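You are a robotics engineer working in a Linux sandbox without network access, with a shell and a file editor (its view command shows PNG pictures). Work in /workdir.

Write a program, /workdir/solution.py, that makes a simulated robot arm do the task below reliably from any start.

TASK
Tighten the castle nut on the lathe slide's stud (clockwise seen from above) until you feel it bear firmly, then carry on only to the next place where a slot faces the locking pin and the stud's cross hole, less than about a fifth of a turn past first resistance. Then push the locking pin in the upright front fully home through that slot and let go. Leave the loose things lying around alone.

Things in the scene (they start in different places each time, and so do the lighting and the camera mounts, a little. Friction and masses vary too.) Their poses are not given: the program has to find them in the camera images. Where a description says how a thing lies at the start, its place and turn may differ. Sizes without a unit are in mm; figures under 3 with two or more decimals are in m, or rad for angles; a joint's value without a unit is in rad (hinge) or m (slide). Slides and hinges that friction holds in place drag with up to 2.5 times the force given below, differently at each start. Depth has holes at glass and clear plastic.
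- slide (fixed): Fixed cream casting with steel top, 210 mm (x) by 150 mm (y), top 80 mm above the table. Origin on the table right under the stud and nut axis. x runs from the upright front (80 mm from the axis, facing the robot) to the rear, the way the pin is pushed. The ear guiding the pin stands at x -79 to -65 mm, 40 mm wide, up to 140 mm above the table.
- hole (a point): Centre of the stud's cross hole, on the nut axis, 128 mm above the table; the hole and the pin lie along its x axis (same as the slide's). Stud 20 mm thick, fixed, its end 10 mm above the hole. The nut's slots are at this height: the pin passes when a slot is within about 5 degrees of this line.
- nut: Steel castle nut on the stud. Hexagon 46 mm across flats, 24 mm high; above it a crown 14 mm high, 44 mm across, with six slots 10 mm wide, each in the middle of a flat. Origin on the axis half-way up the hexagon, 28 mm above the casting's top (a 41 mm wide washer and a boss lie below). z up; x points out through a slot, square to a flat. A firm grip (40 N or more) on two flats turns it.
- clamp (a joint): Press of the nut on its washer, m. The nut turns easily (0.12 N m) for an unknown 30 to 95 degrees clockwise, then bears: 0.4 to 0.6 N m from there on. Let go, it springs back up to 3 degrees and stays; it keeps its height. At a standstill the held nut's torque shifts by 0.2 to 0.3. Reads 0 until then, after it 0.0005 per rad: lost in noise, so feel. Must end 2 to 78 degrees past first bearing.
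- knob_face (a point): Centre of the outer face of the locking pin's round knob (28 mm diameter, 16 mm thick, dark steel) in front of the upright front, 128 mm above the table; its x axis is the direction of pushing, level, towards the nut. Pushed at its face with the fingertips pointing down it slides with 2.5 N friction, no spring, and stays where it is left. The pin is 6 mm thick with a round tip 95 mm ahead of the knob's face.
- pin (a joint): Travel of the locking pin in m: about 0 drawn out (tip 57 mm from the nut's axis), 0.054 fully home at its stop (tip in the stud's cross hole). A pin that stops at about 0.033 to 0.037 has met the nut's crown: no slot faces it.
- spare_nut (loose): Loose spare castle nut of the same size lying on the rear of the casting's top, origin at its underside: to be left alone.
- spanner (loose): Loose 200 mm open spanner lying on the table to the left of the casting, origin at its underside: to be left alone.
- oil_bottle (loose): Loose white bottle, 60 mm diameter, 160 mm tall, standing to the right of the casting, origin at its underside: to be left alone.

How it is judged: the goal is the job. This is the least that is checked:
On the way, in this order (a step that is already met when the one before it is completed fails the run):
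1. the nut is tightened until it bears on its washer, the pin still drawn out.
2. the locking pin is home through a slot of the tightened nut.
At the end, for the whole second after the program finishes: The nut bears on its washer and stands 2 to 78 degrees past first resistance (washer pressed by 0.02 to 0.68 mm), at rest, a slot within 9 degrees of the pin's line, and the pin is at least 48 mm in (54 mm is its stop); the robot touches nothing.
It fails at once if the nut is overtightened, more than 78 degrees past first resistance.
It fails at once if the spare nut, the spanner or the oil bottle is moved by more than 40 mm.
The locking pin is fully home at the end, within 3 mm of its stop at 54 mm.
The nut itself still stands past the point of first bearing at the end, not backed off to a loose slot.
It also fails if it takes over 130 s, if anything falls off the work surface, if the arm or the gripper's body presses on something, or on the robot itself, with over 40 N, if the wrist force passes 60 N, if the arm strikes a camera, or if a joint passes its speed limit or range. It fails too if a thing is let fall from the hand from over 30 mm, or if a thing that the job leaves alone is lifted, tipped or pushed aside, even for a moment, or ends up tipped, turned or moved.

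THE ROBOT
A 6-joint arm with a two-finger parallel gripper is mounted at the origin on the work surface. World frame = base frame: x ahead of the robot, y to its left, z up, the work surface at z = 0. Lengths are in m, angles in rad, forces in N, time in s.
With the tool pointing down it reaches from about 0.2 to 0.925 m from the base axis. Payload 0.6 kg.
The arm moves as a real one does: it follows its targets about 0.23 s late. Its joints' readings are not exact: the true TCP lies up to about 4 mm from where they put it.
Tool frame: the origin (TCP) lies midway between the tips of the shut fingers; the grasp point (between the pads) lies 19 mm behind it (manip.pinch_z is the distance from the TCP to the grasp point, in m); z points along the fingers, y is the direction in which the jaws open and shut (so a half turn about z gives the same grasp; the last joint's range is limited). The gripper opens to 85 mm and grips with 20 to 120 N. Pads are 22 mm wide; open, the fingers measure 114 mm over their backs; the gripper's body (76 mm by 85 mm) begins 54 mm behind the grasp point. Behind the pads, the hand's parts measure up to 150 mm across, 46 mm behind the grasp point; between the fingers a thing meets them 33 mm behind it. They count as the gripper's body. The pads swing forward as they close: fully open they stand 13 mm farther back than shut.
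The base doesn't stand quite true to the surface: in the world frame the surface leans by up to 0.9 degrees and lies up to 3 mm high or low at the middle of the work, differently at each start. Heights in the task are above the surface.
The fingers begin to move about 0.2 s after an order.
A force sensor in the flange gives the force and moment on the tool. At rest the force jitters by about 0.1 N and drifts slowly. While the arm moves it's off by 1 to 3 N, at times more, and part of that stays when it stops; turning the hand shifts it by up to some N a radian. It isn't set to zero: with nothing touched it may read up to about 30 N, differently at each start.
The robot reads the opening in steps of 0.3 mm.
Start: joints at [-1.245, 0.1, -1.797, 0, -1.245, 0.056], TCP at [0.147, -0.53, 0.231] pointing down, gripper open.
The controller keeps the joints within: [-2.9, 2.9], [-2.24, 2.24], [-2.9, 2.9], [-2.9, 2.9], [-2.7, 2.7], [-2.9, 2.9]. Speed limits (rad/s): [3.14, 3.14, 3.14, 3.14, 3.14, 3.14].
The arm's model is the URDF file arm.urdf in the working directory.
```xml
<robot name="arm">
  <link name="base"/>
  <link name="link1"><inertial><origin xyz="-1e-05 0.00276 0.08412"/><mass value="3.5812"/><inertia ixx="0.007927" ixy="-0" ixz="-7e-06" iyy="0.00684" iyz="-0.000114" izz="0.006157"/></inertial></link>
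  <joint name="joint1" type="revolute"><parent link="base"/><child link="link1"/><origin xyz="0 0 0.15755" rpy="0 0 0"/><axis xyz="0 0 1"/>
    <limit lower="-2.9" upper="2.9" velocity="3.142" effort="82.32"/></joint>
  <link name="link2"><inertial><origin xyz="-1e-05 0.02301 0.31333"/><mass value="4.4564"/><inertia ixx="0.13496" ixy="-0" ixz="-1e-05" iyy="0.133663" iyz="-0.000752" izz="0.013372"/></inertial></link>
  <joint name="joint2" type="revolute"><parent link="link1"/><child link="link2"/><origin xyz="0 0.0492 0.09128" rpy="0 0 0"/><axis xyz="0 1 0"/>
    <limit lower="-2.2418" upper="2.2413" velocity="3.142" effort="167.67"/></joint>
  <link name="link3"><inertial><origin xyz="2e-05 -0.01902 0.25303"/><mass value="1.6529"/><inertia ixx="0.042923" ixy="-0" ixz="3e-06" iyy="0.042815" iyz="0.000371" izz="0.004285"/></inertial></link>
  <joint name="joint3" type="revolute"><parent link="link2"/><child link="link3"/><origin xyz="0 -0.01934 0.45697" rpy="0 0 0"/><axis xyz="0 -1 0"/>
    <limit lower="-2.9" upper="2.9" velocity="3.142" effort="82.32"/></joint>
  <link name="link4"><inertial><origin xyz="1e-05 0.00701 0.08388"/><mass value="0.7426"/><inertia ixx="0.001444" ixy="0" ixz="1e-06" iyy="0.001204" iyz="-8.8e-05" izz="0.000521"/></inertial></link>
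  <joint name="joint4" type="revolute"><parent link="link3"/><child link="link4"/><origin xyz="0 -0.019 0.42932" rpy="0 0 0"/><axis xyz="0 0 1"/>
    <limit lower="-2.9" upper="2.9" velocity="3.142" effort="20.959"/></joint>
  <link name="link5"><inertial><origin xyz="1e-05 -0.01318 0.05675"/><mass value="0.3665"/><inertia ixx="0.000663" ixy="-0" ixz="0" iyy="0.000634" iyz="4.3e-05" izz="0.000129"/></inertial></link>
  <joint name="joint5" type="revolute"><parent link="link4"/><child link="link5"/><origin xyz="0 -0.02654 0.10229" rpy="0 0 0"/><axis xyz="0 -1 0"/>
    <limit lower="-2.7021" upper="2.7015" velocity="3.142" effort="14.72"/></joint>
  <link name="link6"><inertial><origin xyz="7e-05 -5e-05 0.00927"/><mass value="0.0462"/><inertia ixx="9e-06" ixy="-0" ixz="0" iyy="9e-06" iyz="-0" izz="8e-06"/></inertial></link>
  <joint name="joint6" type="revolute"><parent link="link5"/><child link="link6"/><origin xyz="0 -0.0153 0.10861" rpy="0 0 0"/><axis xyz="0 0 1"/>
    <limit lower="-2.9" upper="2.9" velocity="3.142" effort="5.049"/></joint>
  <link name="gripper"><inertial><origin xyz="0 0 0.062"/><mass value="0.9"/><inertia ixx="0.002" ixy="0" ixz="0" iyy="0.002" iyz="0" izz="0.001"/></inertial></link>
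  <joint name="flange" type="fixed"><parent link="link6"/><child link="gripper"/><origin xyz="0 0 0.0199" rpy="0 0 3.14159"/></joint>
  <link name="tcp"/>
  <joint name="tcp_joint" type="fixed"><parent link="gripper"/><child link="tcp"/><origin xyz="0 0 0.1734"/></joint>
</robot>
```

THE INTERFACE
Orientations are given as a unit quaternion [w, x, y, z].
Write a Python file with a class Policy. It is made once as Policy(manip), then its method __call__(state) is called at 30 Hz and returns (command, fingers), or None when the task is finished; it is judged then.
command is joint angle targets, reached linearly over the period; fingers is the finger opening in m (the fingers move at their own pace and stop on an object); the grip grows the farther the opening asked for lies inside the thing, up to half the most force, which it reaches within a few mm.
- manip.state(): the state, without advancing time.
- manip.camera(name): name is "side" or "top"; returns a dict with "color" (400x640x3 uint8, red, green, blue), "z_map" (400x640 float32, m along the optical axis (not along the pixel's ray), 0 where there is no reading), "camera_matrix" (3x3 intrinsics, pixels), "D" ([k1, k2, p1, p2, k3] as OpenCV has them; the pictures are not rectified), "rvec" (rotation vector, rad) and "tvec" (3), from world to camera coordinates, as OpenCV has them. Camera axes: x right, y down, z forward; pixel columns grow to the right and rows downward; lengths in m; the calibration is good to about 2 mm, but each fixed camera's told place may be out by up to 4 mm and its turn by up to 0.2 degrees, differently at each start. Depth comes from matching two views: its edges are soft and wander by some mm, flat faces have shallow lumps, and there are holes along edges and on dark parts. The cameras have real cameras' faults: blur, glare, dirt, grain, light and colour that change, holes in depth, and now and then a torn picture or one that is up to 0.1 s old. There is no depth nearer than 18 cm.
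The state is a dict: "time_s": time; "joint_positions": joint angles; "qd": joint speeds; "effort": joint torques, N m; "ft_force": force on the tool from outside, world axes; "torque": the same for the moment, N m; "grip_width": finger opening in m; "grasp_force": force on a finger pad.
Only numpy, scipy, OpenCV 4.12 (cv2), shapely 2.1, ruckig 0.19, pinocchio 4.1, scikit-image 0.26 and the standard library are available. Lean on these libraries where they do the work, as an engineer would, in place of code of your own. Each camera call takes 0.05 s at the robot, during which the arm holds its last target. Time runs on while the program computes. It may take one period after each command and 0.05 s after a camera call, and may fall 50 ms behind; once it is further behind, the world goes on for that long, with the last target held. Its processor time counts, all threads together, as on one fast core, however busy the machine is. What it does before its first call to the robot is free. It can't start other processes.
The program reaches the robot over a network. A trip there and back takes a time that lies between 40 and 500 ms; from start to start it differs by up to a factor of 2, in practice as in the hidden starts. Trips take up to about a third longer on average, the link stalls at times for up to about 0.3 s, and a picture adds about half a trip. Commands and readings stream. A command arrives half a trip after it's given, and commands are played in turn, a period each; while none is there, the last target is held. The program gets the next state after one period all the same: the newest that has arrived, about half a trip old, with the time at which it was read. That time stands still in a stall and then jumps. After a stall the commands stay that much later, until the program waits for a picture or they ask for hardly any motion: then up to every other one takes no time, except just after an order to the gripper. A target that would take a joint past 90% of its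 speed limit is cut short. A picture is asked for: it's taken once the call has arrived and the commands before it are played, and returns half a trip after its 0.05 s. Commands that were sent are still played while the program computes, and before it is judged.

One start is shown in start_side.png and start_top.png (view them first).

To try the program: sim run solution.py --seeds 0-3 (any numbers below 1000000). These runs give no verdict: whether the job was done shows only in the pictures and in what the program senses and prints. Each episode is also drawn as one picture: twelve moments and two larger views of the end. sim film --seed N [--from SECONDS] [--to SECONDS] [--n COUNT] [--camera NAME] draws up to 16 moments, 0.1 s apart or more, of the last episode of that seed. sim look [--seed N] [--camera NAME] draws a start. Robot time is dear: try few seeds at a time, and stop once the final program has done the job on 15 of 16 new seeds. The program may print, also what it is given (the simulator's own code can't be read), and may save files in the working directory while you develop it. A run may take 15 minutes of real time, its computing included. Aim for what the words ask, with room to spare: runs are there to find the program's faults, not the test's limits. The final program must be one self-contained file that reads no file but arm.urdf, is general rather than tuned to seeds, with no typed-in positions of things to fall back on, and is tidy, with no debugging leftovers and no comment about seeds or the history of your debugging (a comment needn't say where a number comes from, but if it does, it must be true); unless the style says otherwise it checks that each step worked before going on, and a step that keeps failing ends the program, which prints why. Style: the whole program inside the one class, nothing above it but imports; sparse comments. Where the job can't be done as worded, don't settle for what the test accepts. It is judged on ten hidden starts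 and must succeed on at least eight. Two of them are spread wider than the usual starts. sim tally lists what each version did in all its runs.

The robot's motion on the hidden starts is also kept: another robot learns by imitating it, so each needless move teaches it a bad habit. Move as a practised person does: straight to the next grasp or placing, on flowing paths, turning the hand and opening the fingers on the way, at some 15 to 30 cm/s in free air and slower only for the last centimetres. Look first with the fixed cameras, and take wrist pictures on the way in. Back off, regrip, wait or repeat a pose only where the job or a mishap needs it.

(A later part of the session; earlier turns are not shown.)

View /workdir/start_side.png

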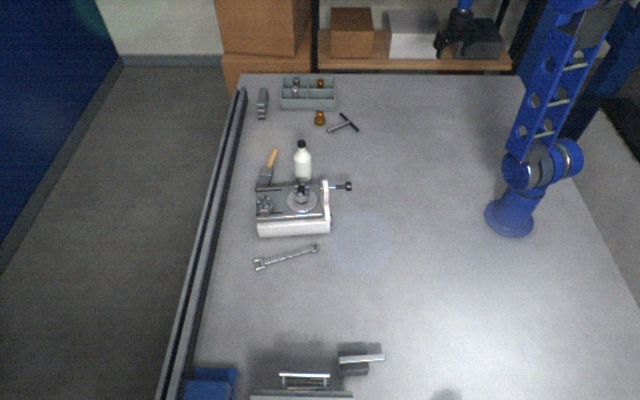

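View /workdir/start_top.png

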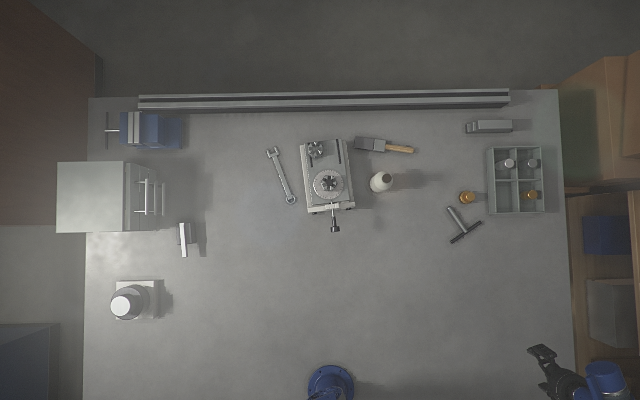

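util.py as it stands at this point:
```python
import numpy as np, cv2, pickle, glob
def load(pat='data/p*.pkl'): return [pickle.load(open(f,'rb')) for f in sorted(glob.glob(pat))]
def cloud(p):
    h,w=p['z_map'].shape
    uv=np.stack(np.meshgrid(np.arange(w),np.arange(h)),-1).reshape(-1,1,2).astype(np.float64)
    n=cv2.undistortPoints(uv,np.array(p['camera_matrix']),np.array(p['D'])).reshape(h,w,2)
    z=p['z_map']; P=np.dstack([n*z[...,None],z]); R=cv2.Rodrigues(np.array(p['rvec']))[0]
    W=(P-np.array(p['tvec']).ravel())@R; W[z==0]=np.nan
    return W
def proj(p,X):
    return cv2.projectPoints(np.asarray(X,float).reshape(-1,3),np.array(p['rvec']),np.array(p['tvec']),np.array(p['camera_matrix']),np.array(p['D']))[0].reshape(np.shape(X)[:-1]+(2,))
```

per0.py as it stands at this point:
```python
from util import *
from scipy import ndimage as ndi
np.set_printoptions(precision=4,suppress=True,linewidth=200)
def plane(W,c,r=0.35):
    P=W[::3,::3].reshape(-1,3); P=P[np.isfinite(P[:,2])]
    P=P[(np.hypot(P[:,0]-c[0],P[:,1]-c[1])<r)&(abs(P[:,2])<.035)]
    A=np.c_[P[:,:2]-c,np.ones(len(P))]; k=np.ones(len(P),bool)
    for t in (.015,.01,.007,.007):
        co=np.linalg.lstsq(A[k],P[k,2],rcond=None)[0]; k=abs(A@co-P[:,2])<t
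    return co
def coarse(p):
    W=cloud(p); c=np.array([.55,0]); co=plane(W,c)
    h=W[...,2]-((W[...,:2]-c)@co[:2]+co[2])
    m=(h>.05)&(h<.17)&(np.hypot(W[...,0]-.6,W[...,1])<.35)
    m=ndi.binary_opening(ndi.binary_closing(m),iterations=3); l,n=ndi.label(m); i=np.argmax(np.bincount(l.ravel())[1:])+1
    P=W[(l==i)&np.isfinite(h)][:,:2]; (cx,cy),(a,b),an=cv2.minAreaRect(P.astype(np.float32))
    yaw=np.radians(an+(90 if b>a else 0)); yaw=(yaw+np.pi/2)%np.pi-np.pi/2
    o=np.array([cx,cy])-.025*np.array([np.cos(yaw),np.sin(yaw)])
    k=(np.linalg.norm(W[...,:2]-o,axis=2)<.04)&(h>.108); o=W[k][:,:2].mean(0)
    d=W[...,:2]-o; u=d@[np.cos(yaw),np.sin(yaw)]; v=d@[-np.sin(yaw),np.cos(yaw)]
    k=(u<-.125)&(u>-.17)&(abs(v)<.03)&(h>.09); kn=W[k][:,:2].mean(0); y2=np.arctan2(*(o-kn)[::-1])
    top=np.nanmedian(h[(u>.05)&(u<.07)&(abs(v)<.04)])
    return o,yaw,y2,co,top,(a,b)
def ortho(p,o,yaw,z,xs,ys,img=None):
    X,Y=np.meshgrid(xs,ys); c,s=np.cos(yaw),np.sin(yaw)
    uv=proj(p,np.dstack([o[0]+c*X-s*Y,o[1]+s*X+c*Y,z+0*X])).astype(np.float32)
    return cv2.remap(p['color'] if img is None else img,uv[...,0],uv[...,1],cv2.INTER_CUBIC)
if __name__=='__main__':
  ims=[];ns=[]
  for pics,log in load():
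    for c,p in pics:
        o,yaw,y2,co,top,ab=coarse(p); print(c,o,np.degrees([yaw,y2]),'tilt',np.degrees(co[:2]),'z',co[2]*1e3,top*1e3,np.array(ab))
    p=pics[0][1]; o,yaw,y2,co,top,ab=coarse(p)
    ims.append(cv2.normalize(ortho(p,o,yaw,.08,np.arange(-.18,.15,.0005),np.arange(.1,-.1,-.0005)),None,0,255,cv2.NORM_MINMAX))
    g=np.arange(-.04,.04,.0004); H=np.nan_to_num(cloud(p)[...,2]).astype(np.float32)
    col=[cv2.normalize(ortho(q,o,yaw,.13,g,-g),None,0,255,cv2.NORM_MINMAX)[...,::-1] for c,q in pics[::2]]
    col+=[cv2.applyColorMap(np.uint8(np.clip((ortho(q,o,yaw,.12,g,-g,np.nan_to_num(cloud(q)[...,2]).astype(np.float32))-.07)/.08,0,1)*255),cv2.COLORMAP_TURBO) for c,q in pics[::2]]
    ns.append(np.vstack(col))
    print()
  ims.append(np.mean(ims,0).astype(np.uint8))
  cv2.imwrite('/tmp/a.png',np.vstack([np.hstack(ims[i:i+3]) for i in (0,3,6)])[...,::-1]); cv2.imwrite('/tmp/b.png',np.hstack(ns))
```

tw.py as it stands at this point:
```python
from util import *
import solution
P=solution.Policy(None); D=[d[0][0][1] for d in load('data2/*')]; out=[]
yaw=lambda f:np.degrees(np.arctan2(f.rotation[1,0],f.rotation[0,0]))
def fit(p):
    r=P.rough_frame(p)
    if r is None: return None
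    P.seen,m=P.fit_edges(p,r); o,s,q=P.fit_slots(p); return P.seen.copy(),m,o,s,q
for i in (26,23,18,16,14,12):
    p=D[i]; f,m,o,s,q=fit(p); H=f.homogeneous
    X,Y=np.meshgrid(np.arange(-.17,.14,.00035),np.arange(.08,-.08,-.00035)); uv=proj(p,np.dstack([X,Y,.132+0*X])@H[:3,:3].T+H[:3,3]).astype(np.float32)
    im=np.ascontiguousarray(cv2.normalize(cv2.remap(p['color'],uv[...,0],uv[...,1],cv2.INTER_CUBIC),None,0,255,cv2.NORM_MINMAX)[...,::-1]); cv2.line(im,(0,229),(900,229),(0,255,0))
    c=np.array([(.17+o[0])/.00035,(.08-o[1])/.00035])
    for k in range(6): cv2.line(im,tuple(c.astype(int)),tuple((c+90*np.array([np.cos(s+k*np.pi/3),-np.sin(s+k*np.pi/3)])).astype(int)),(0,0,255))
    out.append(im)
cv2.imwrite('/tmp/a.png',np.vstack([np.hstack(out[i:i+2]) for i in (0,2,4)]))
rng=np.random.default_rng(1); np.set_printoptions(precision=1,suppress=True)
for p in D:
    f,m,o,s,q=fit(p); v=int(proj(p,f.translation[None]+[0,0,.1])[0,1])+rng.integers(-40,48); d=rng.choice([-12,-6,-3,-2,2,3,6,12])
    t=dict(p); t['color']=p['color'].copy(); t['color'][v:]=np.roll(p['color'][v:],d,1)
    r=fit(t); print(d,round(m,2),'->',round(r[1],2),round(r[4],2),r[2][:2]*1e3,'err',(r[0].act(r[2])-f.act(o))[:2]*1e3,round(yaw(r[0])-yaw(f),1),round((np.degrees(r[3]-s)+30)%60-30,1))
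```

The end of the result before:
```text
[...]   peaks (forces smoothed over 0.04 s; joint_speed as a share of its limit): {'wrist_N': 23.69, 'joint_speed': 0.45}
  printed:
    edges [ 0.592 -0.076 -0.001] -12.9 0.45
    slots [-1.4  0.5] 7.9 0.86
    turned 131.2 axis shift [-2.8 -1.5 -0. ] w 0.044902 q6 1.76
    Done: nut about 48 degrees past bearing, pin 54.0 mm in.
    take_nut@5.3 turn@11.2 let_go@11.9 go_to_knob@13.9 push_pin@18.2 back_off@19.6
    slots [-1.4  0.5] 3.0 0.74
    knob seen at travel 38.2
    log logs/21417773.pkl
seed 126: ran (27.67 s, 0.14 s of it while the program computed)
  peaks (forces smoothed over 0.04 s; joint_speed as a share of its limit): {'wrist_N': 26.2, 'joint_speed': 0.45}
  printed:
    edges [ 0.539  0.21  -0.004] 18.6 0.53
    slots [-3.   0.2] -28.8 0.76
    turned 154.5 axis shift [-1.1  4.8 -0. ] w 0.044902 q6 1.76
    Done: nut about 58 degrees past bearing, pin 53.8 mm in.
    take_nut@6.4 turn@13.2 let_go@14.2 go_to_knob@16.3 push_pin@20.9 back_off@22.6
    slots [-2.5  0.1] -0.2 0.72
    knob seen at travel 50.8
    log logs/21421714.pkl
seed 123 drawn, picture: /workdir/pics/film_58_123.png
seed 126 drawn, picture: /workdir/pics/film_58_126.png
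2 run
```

```bash
cd /workdir; python - <<'E'
import pickle,cv2,numpy as np
from util import proj
out=[]
for f in ('21417773','21421714','21388339','21385916'):
    L=pickle.load(open(f'logs/{f}.pkl','rb')); p=L['pics'][-1]; H=L['seen']
    X,Y=np.meshgrid(np.arange(-.13,.04,.0002),np.arange(.04,-.04,-.0002)); uv=proj(p,np.dstack([X,Y,.132+0*X])@H[:3,:3].T+H[:3,3]).astype(np.float32)
    im=np.ascontiguousarray(cv2.normalize(cv2.remap(p['color'],uv[...,0],uv[...,1],cv2.INTER_CUBIC),None,0,255,cv2.NORM_MINMAX)[...,::-1]); im=np.uint8(255*(im/255)**.6); cv2.line(im,(0,200),(850,200),(0,0,255)); cv2.line(im,(160,0),(160,400),(0,255,0)); out.append(im)
cv2.imwrite('/tmp/b.png',np.vstack([np.hstack(out[:2]),np.hstack(out[2:])]))
E
cat solution.py | sed -n 1,235p
```

View /tmp/b.png

```text
import itertools

import cv2
import numpy as np
import pinocchio as pin
from ruckig import InputParameter, Ruckig, Trajectory
from scipy import ndimage
from scipy.interpolate import BSpline
from scipy.optimize import minimize


class Policy:
    """Tightens the castle nut by feel, stops at the next slot and pushes the locking pin home.

    A pose is (x, y, z, angle of the jaws' axis) in the slide's frame, fingers pointing down.
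    """

    DT = 1 / 30
    DEG = np.pi / 180
    PITCH = 60 * DEG
    LEAST_PAST = 8 * DEG        # a slot closer than this to first resistance would not stay tight
    WIND_UP = 3.3 * DEG         # what the nut and the pads give back on letting go
    RAMP = 0.1 / DEG            # N m per rad, as the nut takes up its load
    WRIST_LIMIT = 2.85
    GRIP_Z, PUSH_Z, CLEAR_Z, TRAVEL_Z = 0.097, 0.116, 0.180, 0.215
    WIDE, LOOSE, TIGHT = 0.072, 0.062, 0.038
    KNOB_X = -0.152 - 0.011     # the TCP's x when the pads' edges meet the drawn-out knob
    CROWN, HOME = 0.033, 0.054  # pin travel

    class Failed(Exception):
        pass

    def __init__(self, manip):
        self.manip = manip
        self.model = pin.buildModelFromUrdf("arm.urdf")
        self.data = self.model.createData()
        self.tcp = self.model.getFrameId("tcp")
        self.pose = np.zeros(4)
        self.opening = self.WIDE
        self.steps = self.job()

    def __call__(self, state):
        self.state = state
        try:
            return next(self.steps, None)
        except self.Failed as why:
            print("Stopped:", why)
            return None

    # The job

    def job(self):
        slot = self.find_slide()
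        self.q = np.array(self.state["joint_positions"])
        self.pose = self.measured()
        self.slack = self.q - self.solve(self.pose)

        yield from self.take_nut(slot, room=172 * self.DEG, off_pin=20 * self.DEG)
        past = yield from self.tighten()
        travel = 0.0
        for tries_left in (2, 1, 0):
            yield from self.let_go()
            yield from self.go_to_knob(travel)
            travel = yield from self.push_pin(travel)
            if travel > self.HOME - 0.003:
                break
            print(f"The pin stopped at {travel * 1000:.0f} mm.")
            yield from self.back_off(self.KNOB_X - 0.020)
            if not tries_left:
                raise self.Failed("the pin will not go home")
            past = yield from self.realign(past)
        yield from self.back_off(self.KNOB_X + travel - 0.020)
        print(f"Done: nut about {past / self.DEG:.0f} degrees past bearing, pin {travel * 1000:.1f} mm in.")

    def take_nut(self, slot, room, off_pin):
        """Grips two flats, away from the pin's line and with room left in the wrist to turn."""
        for _ in range(3):
            angle = self.pick_angle(slot, self.PITCH, room, off_pin)
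            above = np.array([0, 0, self.TRAVEL_Z, angle])
            away = self.pose - above
            self.opening = self.WIDE
            yield from self.glide(above + away * [0.5, 0.5, 0, 0.4], above + away * [0.14, 0.14, 0, 0], above,
                                  [0, 0, 0.15, angle], [0, 0, self.GRIP_Z, angle])
            while self.opening > self.TIGHT:
                self.opening -= 0.06 * self.DT
                yield self.send(self.pose)
            if (yield from self.wait(lambda: self.holds_nut(force=40, widest=0.0463))):
                return
            print("The grip did not close on two flats.")
            yield from self.let_go()
            yield from self.glide([0, 0, 0.15, angle], [0, 0, self.TRAVEL_Z, angle],
                                  [self.KNOB_X - 0.020, 0, self.TRAVEL_Z, angle])
            yield from self.arrive()
            slot = self.find_slot()
        raise self.Failed("cannot grip the nut")

    def holds_nut(self, force, widest):
        return self.state["grasp_force"] > force and 0.043 < self.state["grip_width"] < widest

    def tighten(self):
        """Turns to the first slot safely past bearing; returns the angle past bearing.

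        The readings come late, so the hand is only ever sent as far as the earliest slot
        that what has been felt so far still allows.
        """
        first = self.pose[3] % self.PITCH
        angles, torques = [], []
        free, bearing = 24 * self.DEG, None

        def goal(turned):
            nonlocal free, bearing
            if bearing is None and (not angles or turned > angles[-1]) and turned > 5 * self.DEG:
                angles.append(turned)
                torques.append(self.axes[:, 2] @ self.state["torque"])
                if turned > 20 * self.DEG:
                    before = np.searchsorted(angles, turned - 4 * self.DEG)
                    rise = np.array(torques[-3:]) - np.median(torques[:max(before, 1)][-15:])
                    if rise.min() > 0.12:
                        bearing = max(free, (free + angles[-3] - rise[0] / self.RAMP) / 2)
                    else:
                        free = max(free, turned if rise[-1] < 0.05 else turned - 6 * self.DEG)
                if free > 104 * self.DEG:
                    raise self.Failed("the nut never came to bear")
            earliest = (free if bearing is None else bearing) + self.LEAST_PAST
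            return earliest + (first - earliest) % self.PITCH + self.WIND_UP

        turned = yield from self.turn(goal)
        return turned - self.WIND_UP - bearing

    def realign(self, past):
        """Looks how far the slot is off the pin's line and turns the nut by that much."""
        slot = self.find_slot()
        error = (slot + self.PITCH / 2) % self.PITCH - self.PITCH / 2
        if not 3 * self.DEG < past + error < 73 * self.DEG:
            raise self.Failed("the nearest slot would leave the nut loose or overtight")
        yield from self.take_nut(slot, room=35 * self.DEG, off_pin=35 * self.DEG)
        yield from self.turn(lambda _: abs(error) + self.WIND_UP * (error > 0), np.sign(error))
        return past + error

    def turn(self, goal, sense=1):
        """Turns the held nut (sense 1: clockwise) to goal(angle turned so far).

        The arm yields to the nut, so its readings trace a circle about the stud. That circle is
        fitted on the way and followed, and its centre becomes the slide's origin.
        """
        start, height = self.pose[3], self.measured()[2]
        normal, moment = np.diag([1, 1, 30, 1]) / 400, np.zeros(4)
        sent = speed = 0.0
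        for _ in range(int(25 / self.DT)):
            now = self.measured()
            turned = sense * (start - now[3])
            if not self.holds_nut(force=30, widest=0.048):
                raise self.Failed("the nut slipped in the grip")
            rows = self.circle(now[3])
            normal += rows.T @ rows
            moment += rows.T @ now[:2]
            fit = np.linalg.solve(normal, moment)
            end = goal(turned)
            if sent > end - 1e-4 and turned > end - 4 * self.DEG:
                shift = np.r_[fit[:2], 0, 0]
                self.origin = self.origin + self.axes @ shift[:3]
                self.pose = self.pose - shift
                return sent
            speed = self.pace(end - sent, speed, top=35 * self.DEG, brake=18 * self.DEG)
            sent += speed * self.DT
            angle = start - sense * sent
            place = np.r_[self.circle(angle) @ fit, height]
            yield self.send(np.r_[self.pose[:3] + 0.2 * (place - self.pose[:3]), angle])
        raise self.Failed("the nut does not turn")

    @staticmethod
    def circle(angle):
        c, s = np.cos(angle), np.sin(angle)
        return np.array([[1, 0, c, -s], [0, 1, s, c]])

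    def let_go(self):
        self.opening = self.LOOSE
        if not (yield from self.wait(lambda: self.state["grasp_force"] < 5 and self.state["grip_width"] > 0.047)):
            raise self.Failed("the fingers do not open")

    def go_to_knob(self, travel):
        angle = self.pick_angle(np.pi / 2, np.pi)
        x, start = self.KNOB_X + travel, self.pose[3]
        for command in self.glide([0, 0, 0.14, start], [0, 0, self.CLEAR_Z, start],
                                  [x / 2, 0, self.CLEAR_Z, (start + angle) / 2], [x - 0.020, 0, self.CLEAR_Z, angle],
                                  [x - 0.024, 0, self.PUSH_Z + 0.010, angle], [x - 0.012, 0, self.PUSH_Z, angle]):
            if self.pose[0] < -0.04:
                self.opening = 0.0
            yield command

    def push_pin(self, travel):
        """Pushes until the pin meets something; returns its travel.

        The target never leads the hand far beyond a place where the pin could stop.
        """
        start, end = travel, self.CROWN + 0.007
        speed, unloaded = 0.0, []
        for _ in range(int(10 / self.DT)):
            now = self.measured()
            travel = now[0] - self.KNOB_X
            force = -self.axes[:, 0] @ self.state["ft_force"]
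            if not unloaded or travel < start - 0.003 or now[2] > self.PUSH_Z + 0.010:
                unloaded.append(force)
            elif self.state["grip_width"] > 0.005:
                raise self.Failed("the fingers do not shut")
            elif force - np.median(unloaded[-8:]) > (8 if travel > self.HOME - 0.003 and speed < 1e-4 else 15):
                return travel
            else:
                end = max(end, self.HOME + 0.005 if travel > self.CROWN + 0.006 else travel + 0.007)
            speed = self.pace(self.KNOB_X + end - self.pose[0], speed, top=0.05, brake=0.025)
            yield self.send(self.pose + [speed * self.DT, 0, 0, 0])
        raise self.Failed("the pin's stop was not felt")

    def back_off(self, x):
        yield from self.glide([x, 0, self.PUSH_Z, self.pose[3]], [x, 0, self.CLEAR_Z, self.pose[3]])
        yield from self.arrive()

    # Moving

    def forward(self, q):
        pin.framesForwardKinematics(self.model, self.data, np.asarray(q))
        return self.data.oMf[self.tcp]

    def measured(self):
        hand = self.forward(self.state["joint_positions"])
        jaws = self.axes.T @ hand.rotation[:, 1]
        angle = np.unwrap([self.pose[3], np.arctan2(jaws[1], jaws[0])])[1]
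        return np.r_[self.axes.T @ (hand.translation - self.origin), angle]

    def solve(self, pose):
        c, s = np.cos(pose[3]), np.sin(pose[3])
        goal = pin.SE3(self.axes @ [[-s, c, 0], [c, s, 0], [0, 0, -1]], self.origin + self.axes @ pose[:3])
        q = self.q
        for _ in range(40):
            error = pin.log6(self.forward(q).actInv(goal)).vector
```

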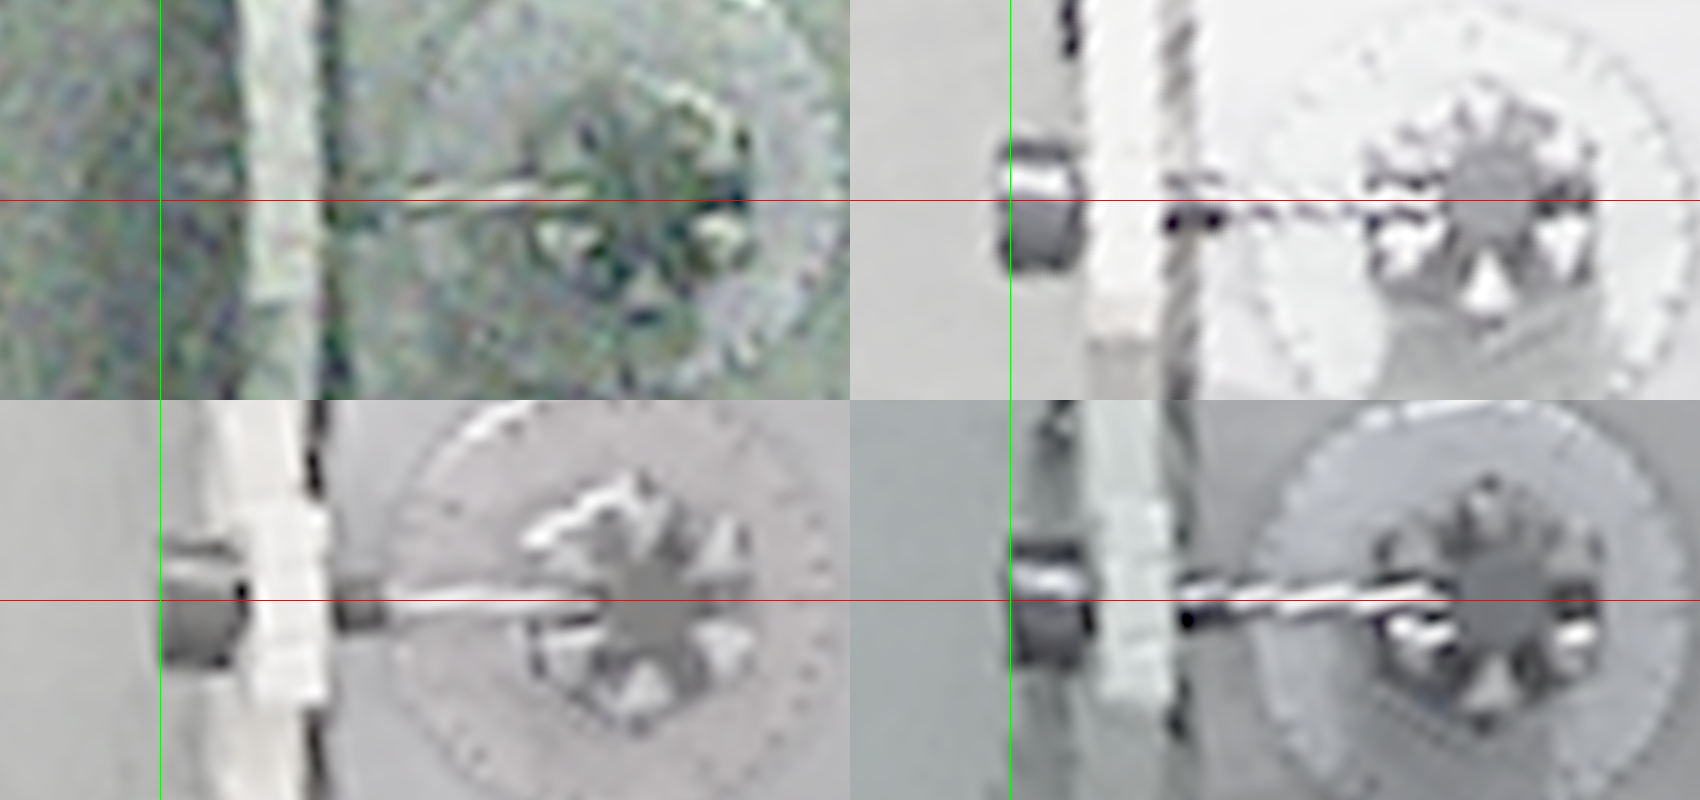

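```bash
cd /workdir; cat > tdec.py <<'E'
import numpy as np, solution
rng=np.random.default_rng(0); R=[]
for i in range(1500):
    P=solution.Policy(None); d=P.DEG; P.axes=np.eye(3); P.origin=np.zeros(3); a0=rng.uniform(0,60)*d; P.pose=np.array([0,0,.1,a0])
    b=rng.uniform(29,96)*d; step=rng.uniform(.25,.48); lag=rng.integers(8,33); hist=[a0]*lag; cur=[a0]; stall=0
    def send(p): P.pose=np.array(p); hist.append(p[3])
    P.send=send; P.measured=lambda: np.array([0,0,.1,cur[0]])
    def upd():
        cur[0]=hist[-lag]; s=a0-cur[0]
        P.state=dict(grasp_force=60,grip_width=.045,torque=np.array([0,0,.13+.03*s+np.clip((s-b)/d*.098,0,step)+rng.normal(0,.012)]))
    upd()
    for _ in P.tighten():
        if stall: stall-=1
        else:
            upd()
            if rng.random()<.03: stall=rng.integers(1,10)
    rest=P.pose[3]+P.WIND_UP
    R.append([(a0-rest-b)/d,((rest/d+30)%60-30),len(hist)/30])
R=np.array(R); print(R.min(0),R.max(0))
E
python tdec.py; sim run solution.py --seeds 300-307
```

```text
[ 6.19748629e+00 -1.42108547e-14  2.63333333e+00] [6.94417081e+01 5.72383798e-03 9.26666667e+00]
seed 300: ran (20.13 s, 0.13 s of it while the program computed)
  peaks (forces smoothed over 0.04 s; joint_speed as a share of its limit): {'wrist_N': 21.17, 'joint_speed': 0.48}
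  printed:
    Done: nut about 9 degrees past bearing, pin 53.9 mm in.
seed 301: ran (19.97 s, 0.13 s of it while the program computed)
  peaks (forces smoothed over 0.04 s; joint_speed as a share of its limit): {'wrist_N': 32.06, 'joint_speed': 0.39}
  printed:
    Done: nut about 20 degrees past bearing, pin 53.9 mm in.
seed 302: ran (20.47 s, 0.12 s of it while the program computed)
  peaks (forces smoothed over 0.04 s; joint_speed as a share of its limit): {'wrist_N': 26.3, 'joint_speed': 0.23}
  printed:
    Done: nut about 50 degrees past bearing, pin 53.8 mm in.
seed 303: ran (19.67 s, 0.1 s of it while the program computed)
  peaks (forces smoothed over 0.04 s; joint_speed as a share of its limit): {'wrist_N': 22.77, 'joint_speed': 0.19}
  printed:
    Done: nut about 46 degrees past bearing, pin 53.9 mm in.
seed 304: ran (18.46 s, 0.1 s of it while the program computed)
  peaks (forces smoothed over 0.04 s; joint_speed as a share of its limit): {'wrist_N': 26.01, 'joint_speed': 0.22}
  printed:
    Done: nut about 10 degrees past bearing, pin 53.9 mm in.
seed 305: ran (21.27 s, 0.12 s of it while the program computed)
  peaks (forces smoothed over 0.04 s; joint_speed as a share of its limit): {'wrist_N': 23.37, 'joint_speed': 0.45}
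  printed:
    Done: nut about 58 degrees past bearing, pin 54.0 mm in.
seed 306: ran (17.51 s, 0.1 s of it while the program computed)
  peaks (forces smoothed over 0.04 s; joint_speed as a share of its limit): {'wrist_N': 22.41, 'joint_speed': 0.3}
  printed:
    Done: nut about 15 degrees past bearing, pin 53.9 mm in.
seed 307: ran (21.85 s, 0.1 s of it while the program computed)
  peaks (forces smoothed over 0.04 s; joint_speed as a share of its limit): {'wrist_N': 19.67, 'joint_speed': 0.47}
  printed:
    Done: nut about 15 degrees past bearing, pin 54.2 mm in.
seed 300 drawn, picture: /workdir/pics/film_66_300.png
seed 301 drawn, picture: /workdir/pics/film_66_301.png
seed 302 drawn, picture: /workdir/pics/film_66_302.png
seed 303 drawn, picture: /workdir/pics/film_66_303.png
seed 304 drawn, picture: /workdir/pics/film_66_304.png
seed 305 drawn, picture: /workdir/pics/film_66_305.png
seed 306 drawn, picture: /workdir/pics/film_66_306.png
seed 307 drawn, picture: /workdir/pics/film_66_307.png
8 run
```

```bash
cd /workdir; sim run solution.py --seeds 308-315; sim tally solution.py; python - <<'E'
import cv2,glob,numpy as np
T=[]
for s in range(300,316):
    im=cv2.imread(glob.glob(f'pics/film_*_{s}.png')[0]); 
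    a=np.hstack([cv2.resize(im[675:900][40:150,80:220] ,None,fx=1,fy=1)]) 
    first=cv2.resize(im[:225,:300],(600,450))[80:330,130:400]; last=im[675:,600:][80:330,130:400]
    t=np.hstack([first,last]).copy(); cv2.putText(t,str(s),(5,20),0,.6,(0,255,255),2); T.append(t)
cv2.imwrite('/tmp/a.png',np.vstack([np.hstack(T[i:i+4]) for i in range(0,16,4)]))
E
```

View /tmp/a.png

View /workdir/pics/film_66_301.png

```text
seed 308: ran (20.01 s, 0.17 s of it while the program computed)
  peaks (forces smoothed over 0.04 s; joint_speed as a share of its limit): {'wrist_N': 20.88, 'joint_speed': 0.22}
  printed:
    Done: nut about 61 degrees past bearing, pin 54.0 mm in.
seed 309: ran (21.59 s, 0.17 s of it while the program computed)
  peaks (forces smoothed over 0.04 s; joint_speed as a share of its limit): {'wrist_N': 24.21, 'joint_speed': 0.19}
  printed:
    Done: nut about 61 degrees past bearing, pin 54.1 mm in.
seed 310: ran (22.9 s, 0.08 s of it while the program computed)
  peaks (forces smoothed over 0.04 s; joint_speed as a share of its limit): {'wrist_N': 22.56, 'joint_speed': 0.45}
  printed:
    Done: nut about 57 degrees past bearing, pin 53.9 mm in.
seed 311: ran (19.71 s, 0.13 s of it while the program computed)
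  peaks (forces smoothed over 0.04 s; joint_speed as a share of its limit): {'wrist_N': 23.86, 'joint_speed': 0.24}
  printed:
    Done: nut about 13 degrees past bearing, pin 53.9 mm in.
seed 312: ran (18.1 s, 0.13 s of it while the program computed)
  peaks (forces smoothed over 0.04 s; joint_speed as a share of its limit): {'wrist_N': 25.01, 'joint_speed': 0.19}
  printed:
    Done: nut about 8 degrees past bearing, pin 53.8 mm in.
seed 313: ran (21.49 s, 0.12 s of it while the program computed)
  peaks (forces smoothed over 0.04 s; joint_speed as a share of its limit): {'wrist_N': 23.39, 'joint_speed': 0.22}
  printed:
    Done: nut about 37 degrees past bearing, pin 54.0 mm in.
seed 314: ran (23.06 s, 0.11 s of it while the program computed)
  peaks (forces smoothed over 0.04 s; joint_speed as a share of its limit): {'wrist_N': 24.26, 'joint_speed': 0.47}
  printed:
    Done: nut about 54 degrees past bearing, pin 53.9 mm in.
seed 315: ran (20.67 s, 0.12 s of it while the program computed)
  peaks (forces smoothed over 0.04 s; joint_speed as a share of its limit): {'wrist_N': 23.86, 'joint_speed': 0.21}
  printed:
    Done: nut about 32 degrees past bearing, pin 53.9 mm in.
seed 308 drawn, picture: /workdir/pics/film_74_308.png
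seed 309 drawn, picture: /workdir/pics/film_74_309.png
seed 310 drawn, picture: /workdir/pics/film_74_310.png
seed 311 drawn, picture: /workdir/pics/film_74_311.png
seed 312 drawn, picture: /workdir/pics/film_74_312.png
seed 313 drawn, picture: /workdir/pics/film_74_313.png
seed 314 drawn, picture: /workdir/pics/film_74_314.png
seed 315 drawn, picture: /workdir/pics/film_74_315.png
8 run
version 1, probe.py: 8 runs, on seeds 0-7; peak wrist force 0 N, highest fall 0 mm, largest shift of a thing to be left alone 0 mm
version 2, exp.py: 2 runs, on seeds 0-1; peak wrist force 18 N, highest fall 0 mm, largest shift of a thing to be left alone 0 mm
version 3, dev.py: 4 runs, on seeds 0-3; peak wrist force 40 N, highest fall 0 mm, largest shift of a thing to be left alone 0 mm
version 4, inj1.py: 1 runs, on seeds 2; peak wrist force 25 N, highest fall 0 mm, largest shift of a thing to be left alone 0 mm
version 5, inj2.py: 1 runs, on seeds 4; peak wrist force 26 N, highest fall 0 mm, largest shift of a thing to be left alone 0 mm
version 6, inj3.py: 1 runs, on seeds 5; peak wrist force 22 N, highest fall 0 mm, largest shift of a thing to be left alone 0 mm
version 7, inj1.py: 1 runs, on seeds 2; peak wrist force 29 N, highest fall 0 mm, largest shift of a thing to be left alone 0 mm
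version 8, inj2.py: 1 runs, on seeds 1; peak wrist force 30 N, highest fall 0 mm, largest shift of a thing to be left alone 0 mm
version 9, inj3.py: 1 runs, on seeds 6; peak wrist force 24 N, highest fall 0 mm, largest shift of a thing to be left alone 0 mm
version 10, probe2.py: 32 runs, on seeds 100-131; peak wrist force 0 N, highest fall 0 mm, largest shift of a thing to be left alone 0 mm
version 11, dev.py: 6 runs, on seeds 123,126,200-203; peak wrist force 26 N, highest fall 0 mm, largest shift of a thing to be left alone 0 mm
version 12, solution.py as it stands: 16 runs, on seeds 300-315; peak wrist force 32 N, highest fall 0 mm, largest shift of a thing to be left alone 0 mm
```

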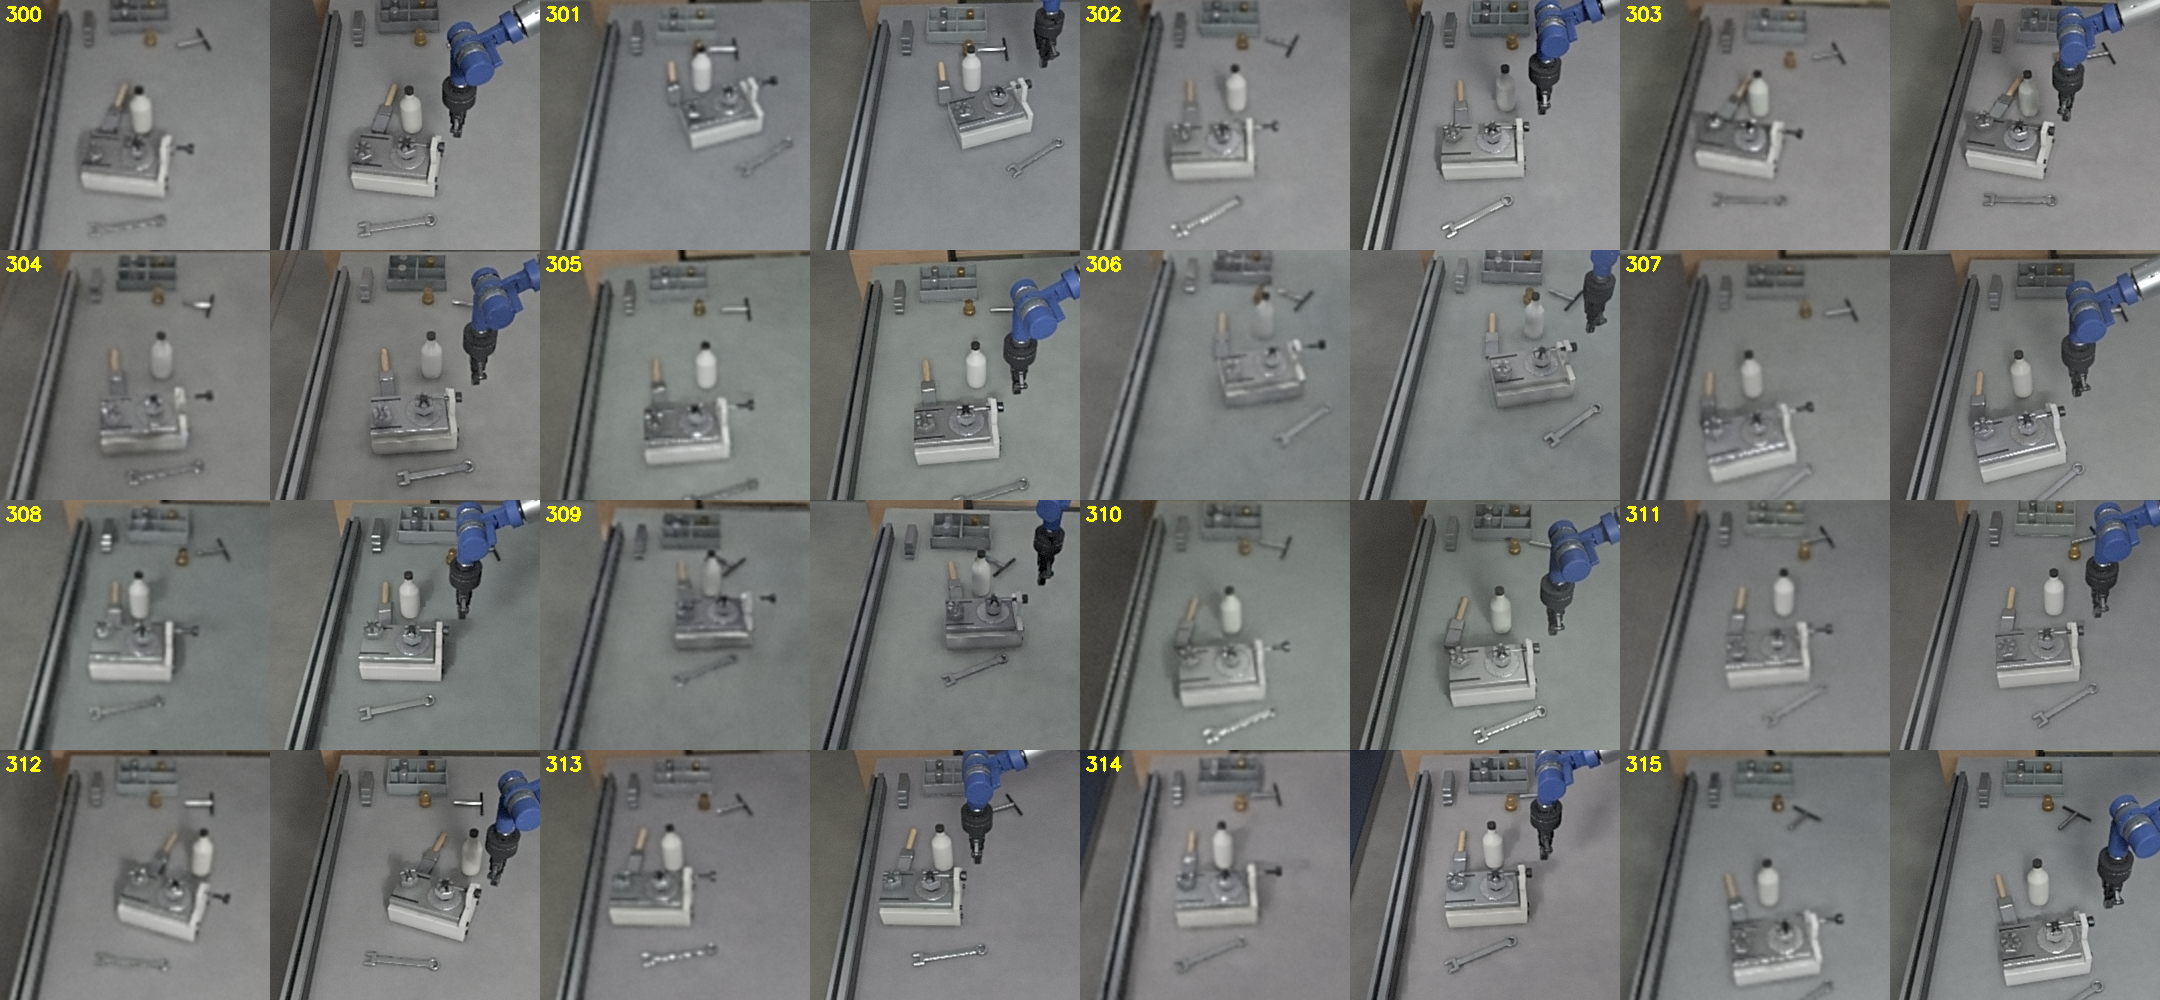

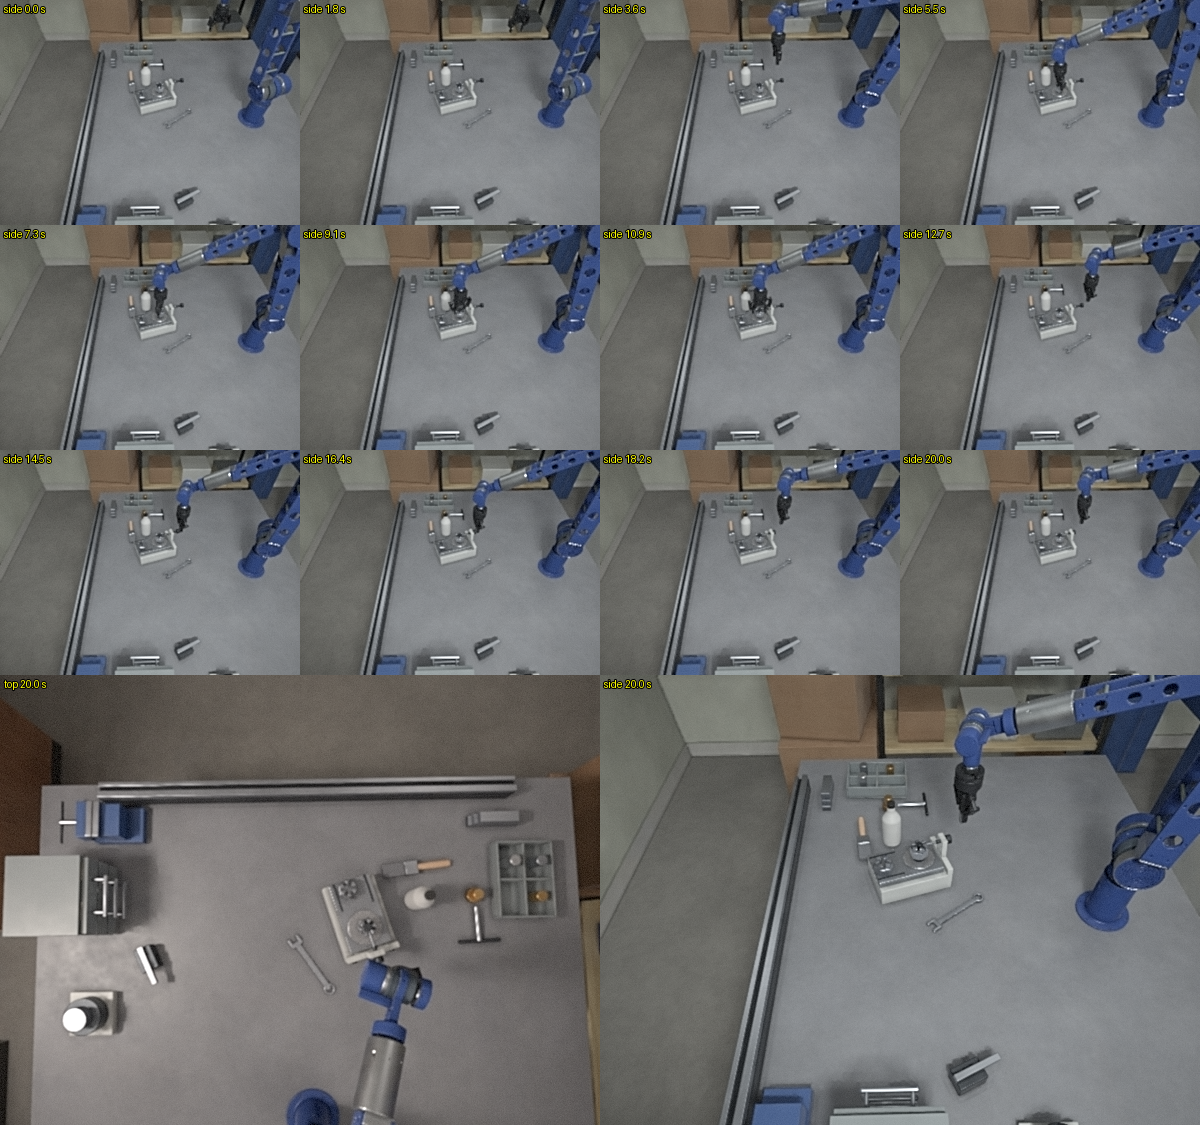

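```bash
cd /workdir; mkdir -p /tmp/devfiles; for f in *; do case $f in solution.py|arm.urdf|start_*.png|pics) ;; *) mv $f /tmp/devfiles/;; esac; done; ls; sim tally solution.py | tail -1
```

```text
arm.urdf
pics
solution.py
start_side.png
start_top.png
version 12, solution.py as it stands: 16 runs, on seeds 300-315; peak wrist force 32 N, highest fall 0 mm, largest shift of a thing to be left alone 0 mm
```

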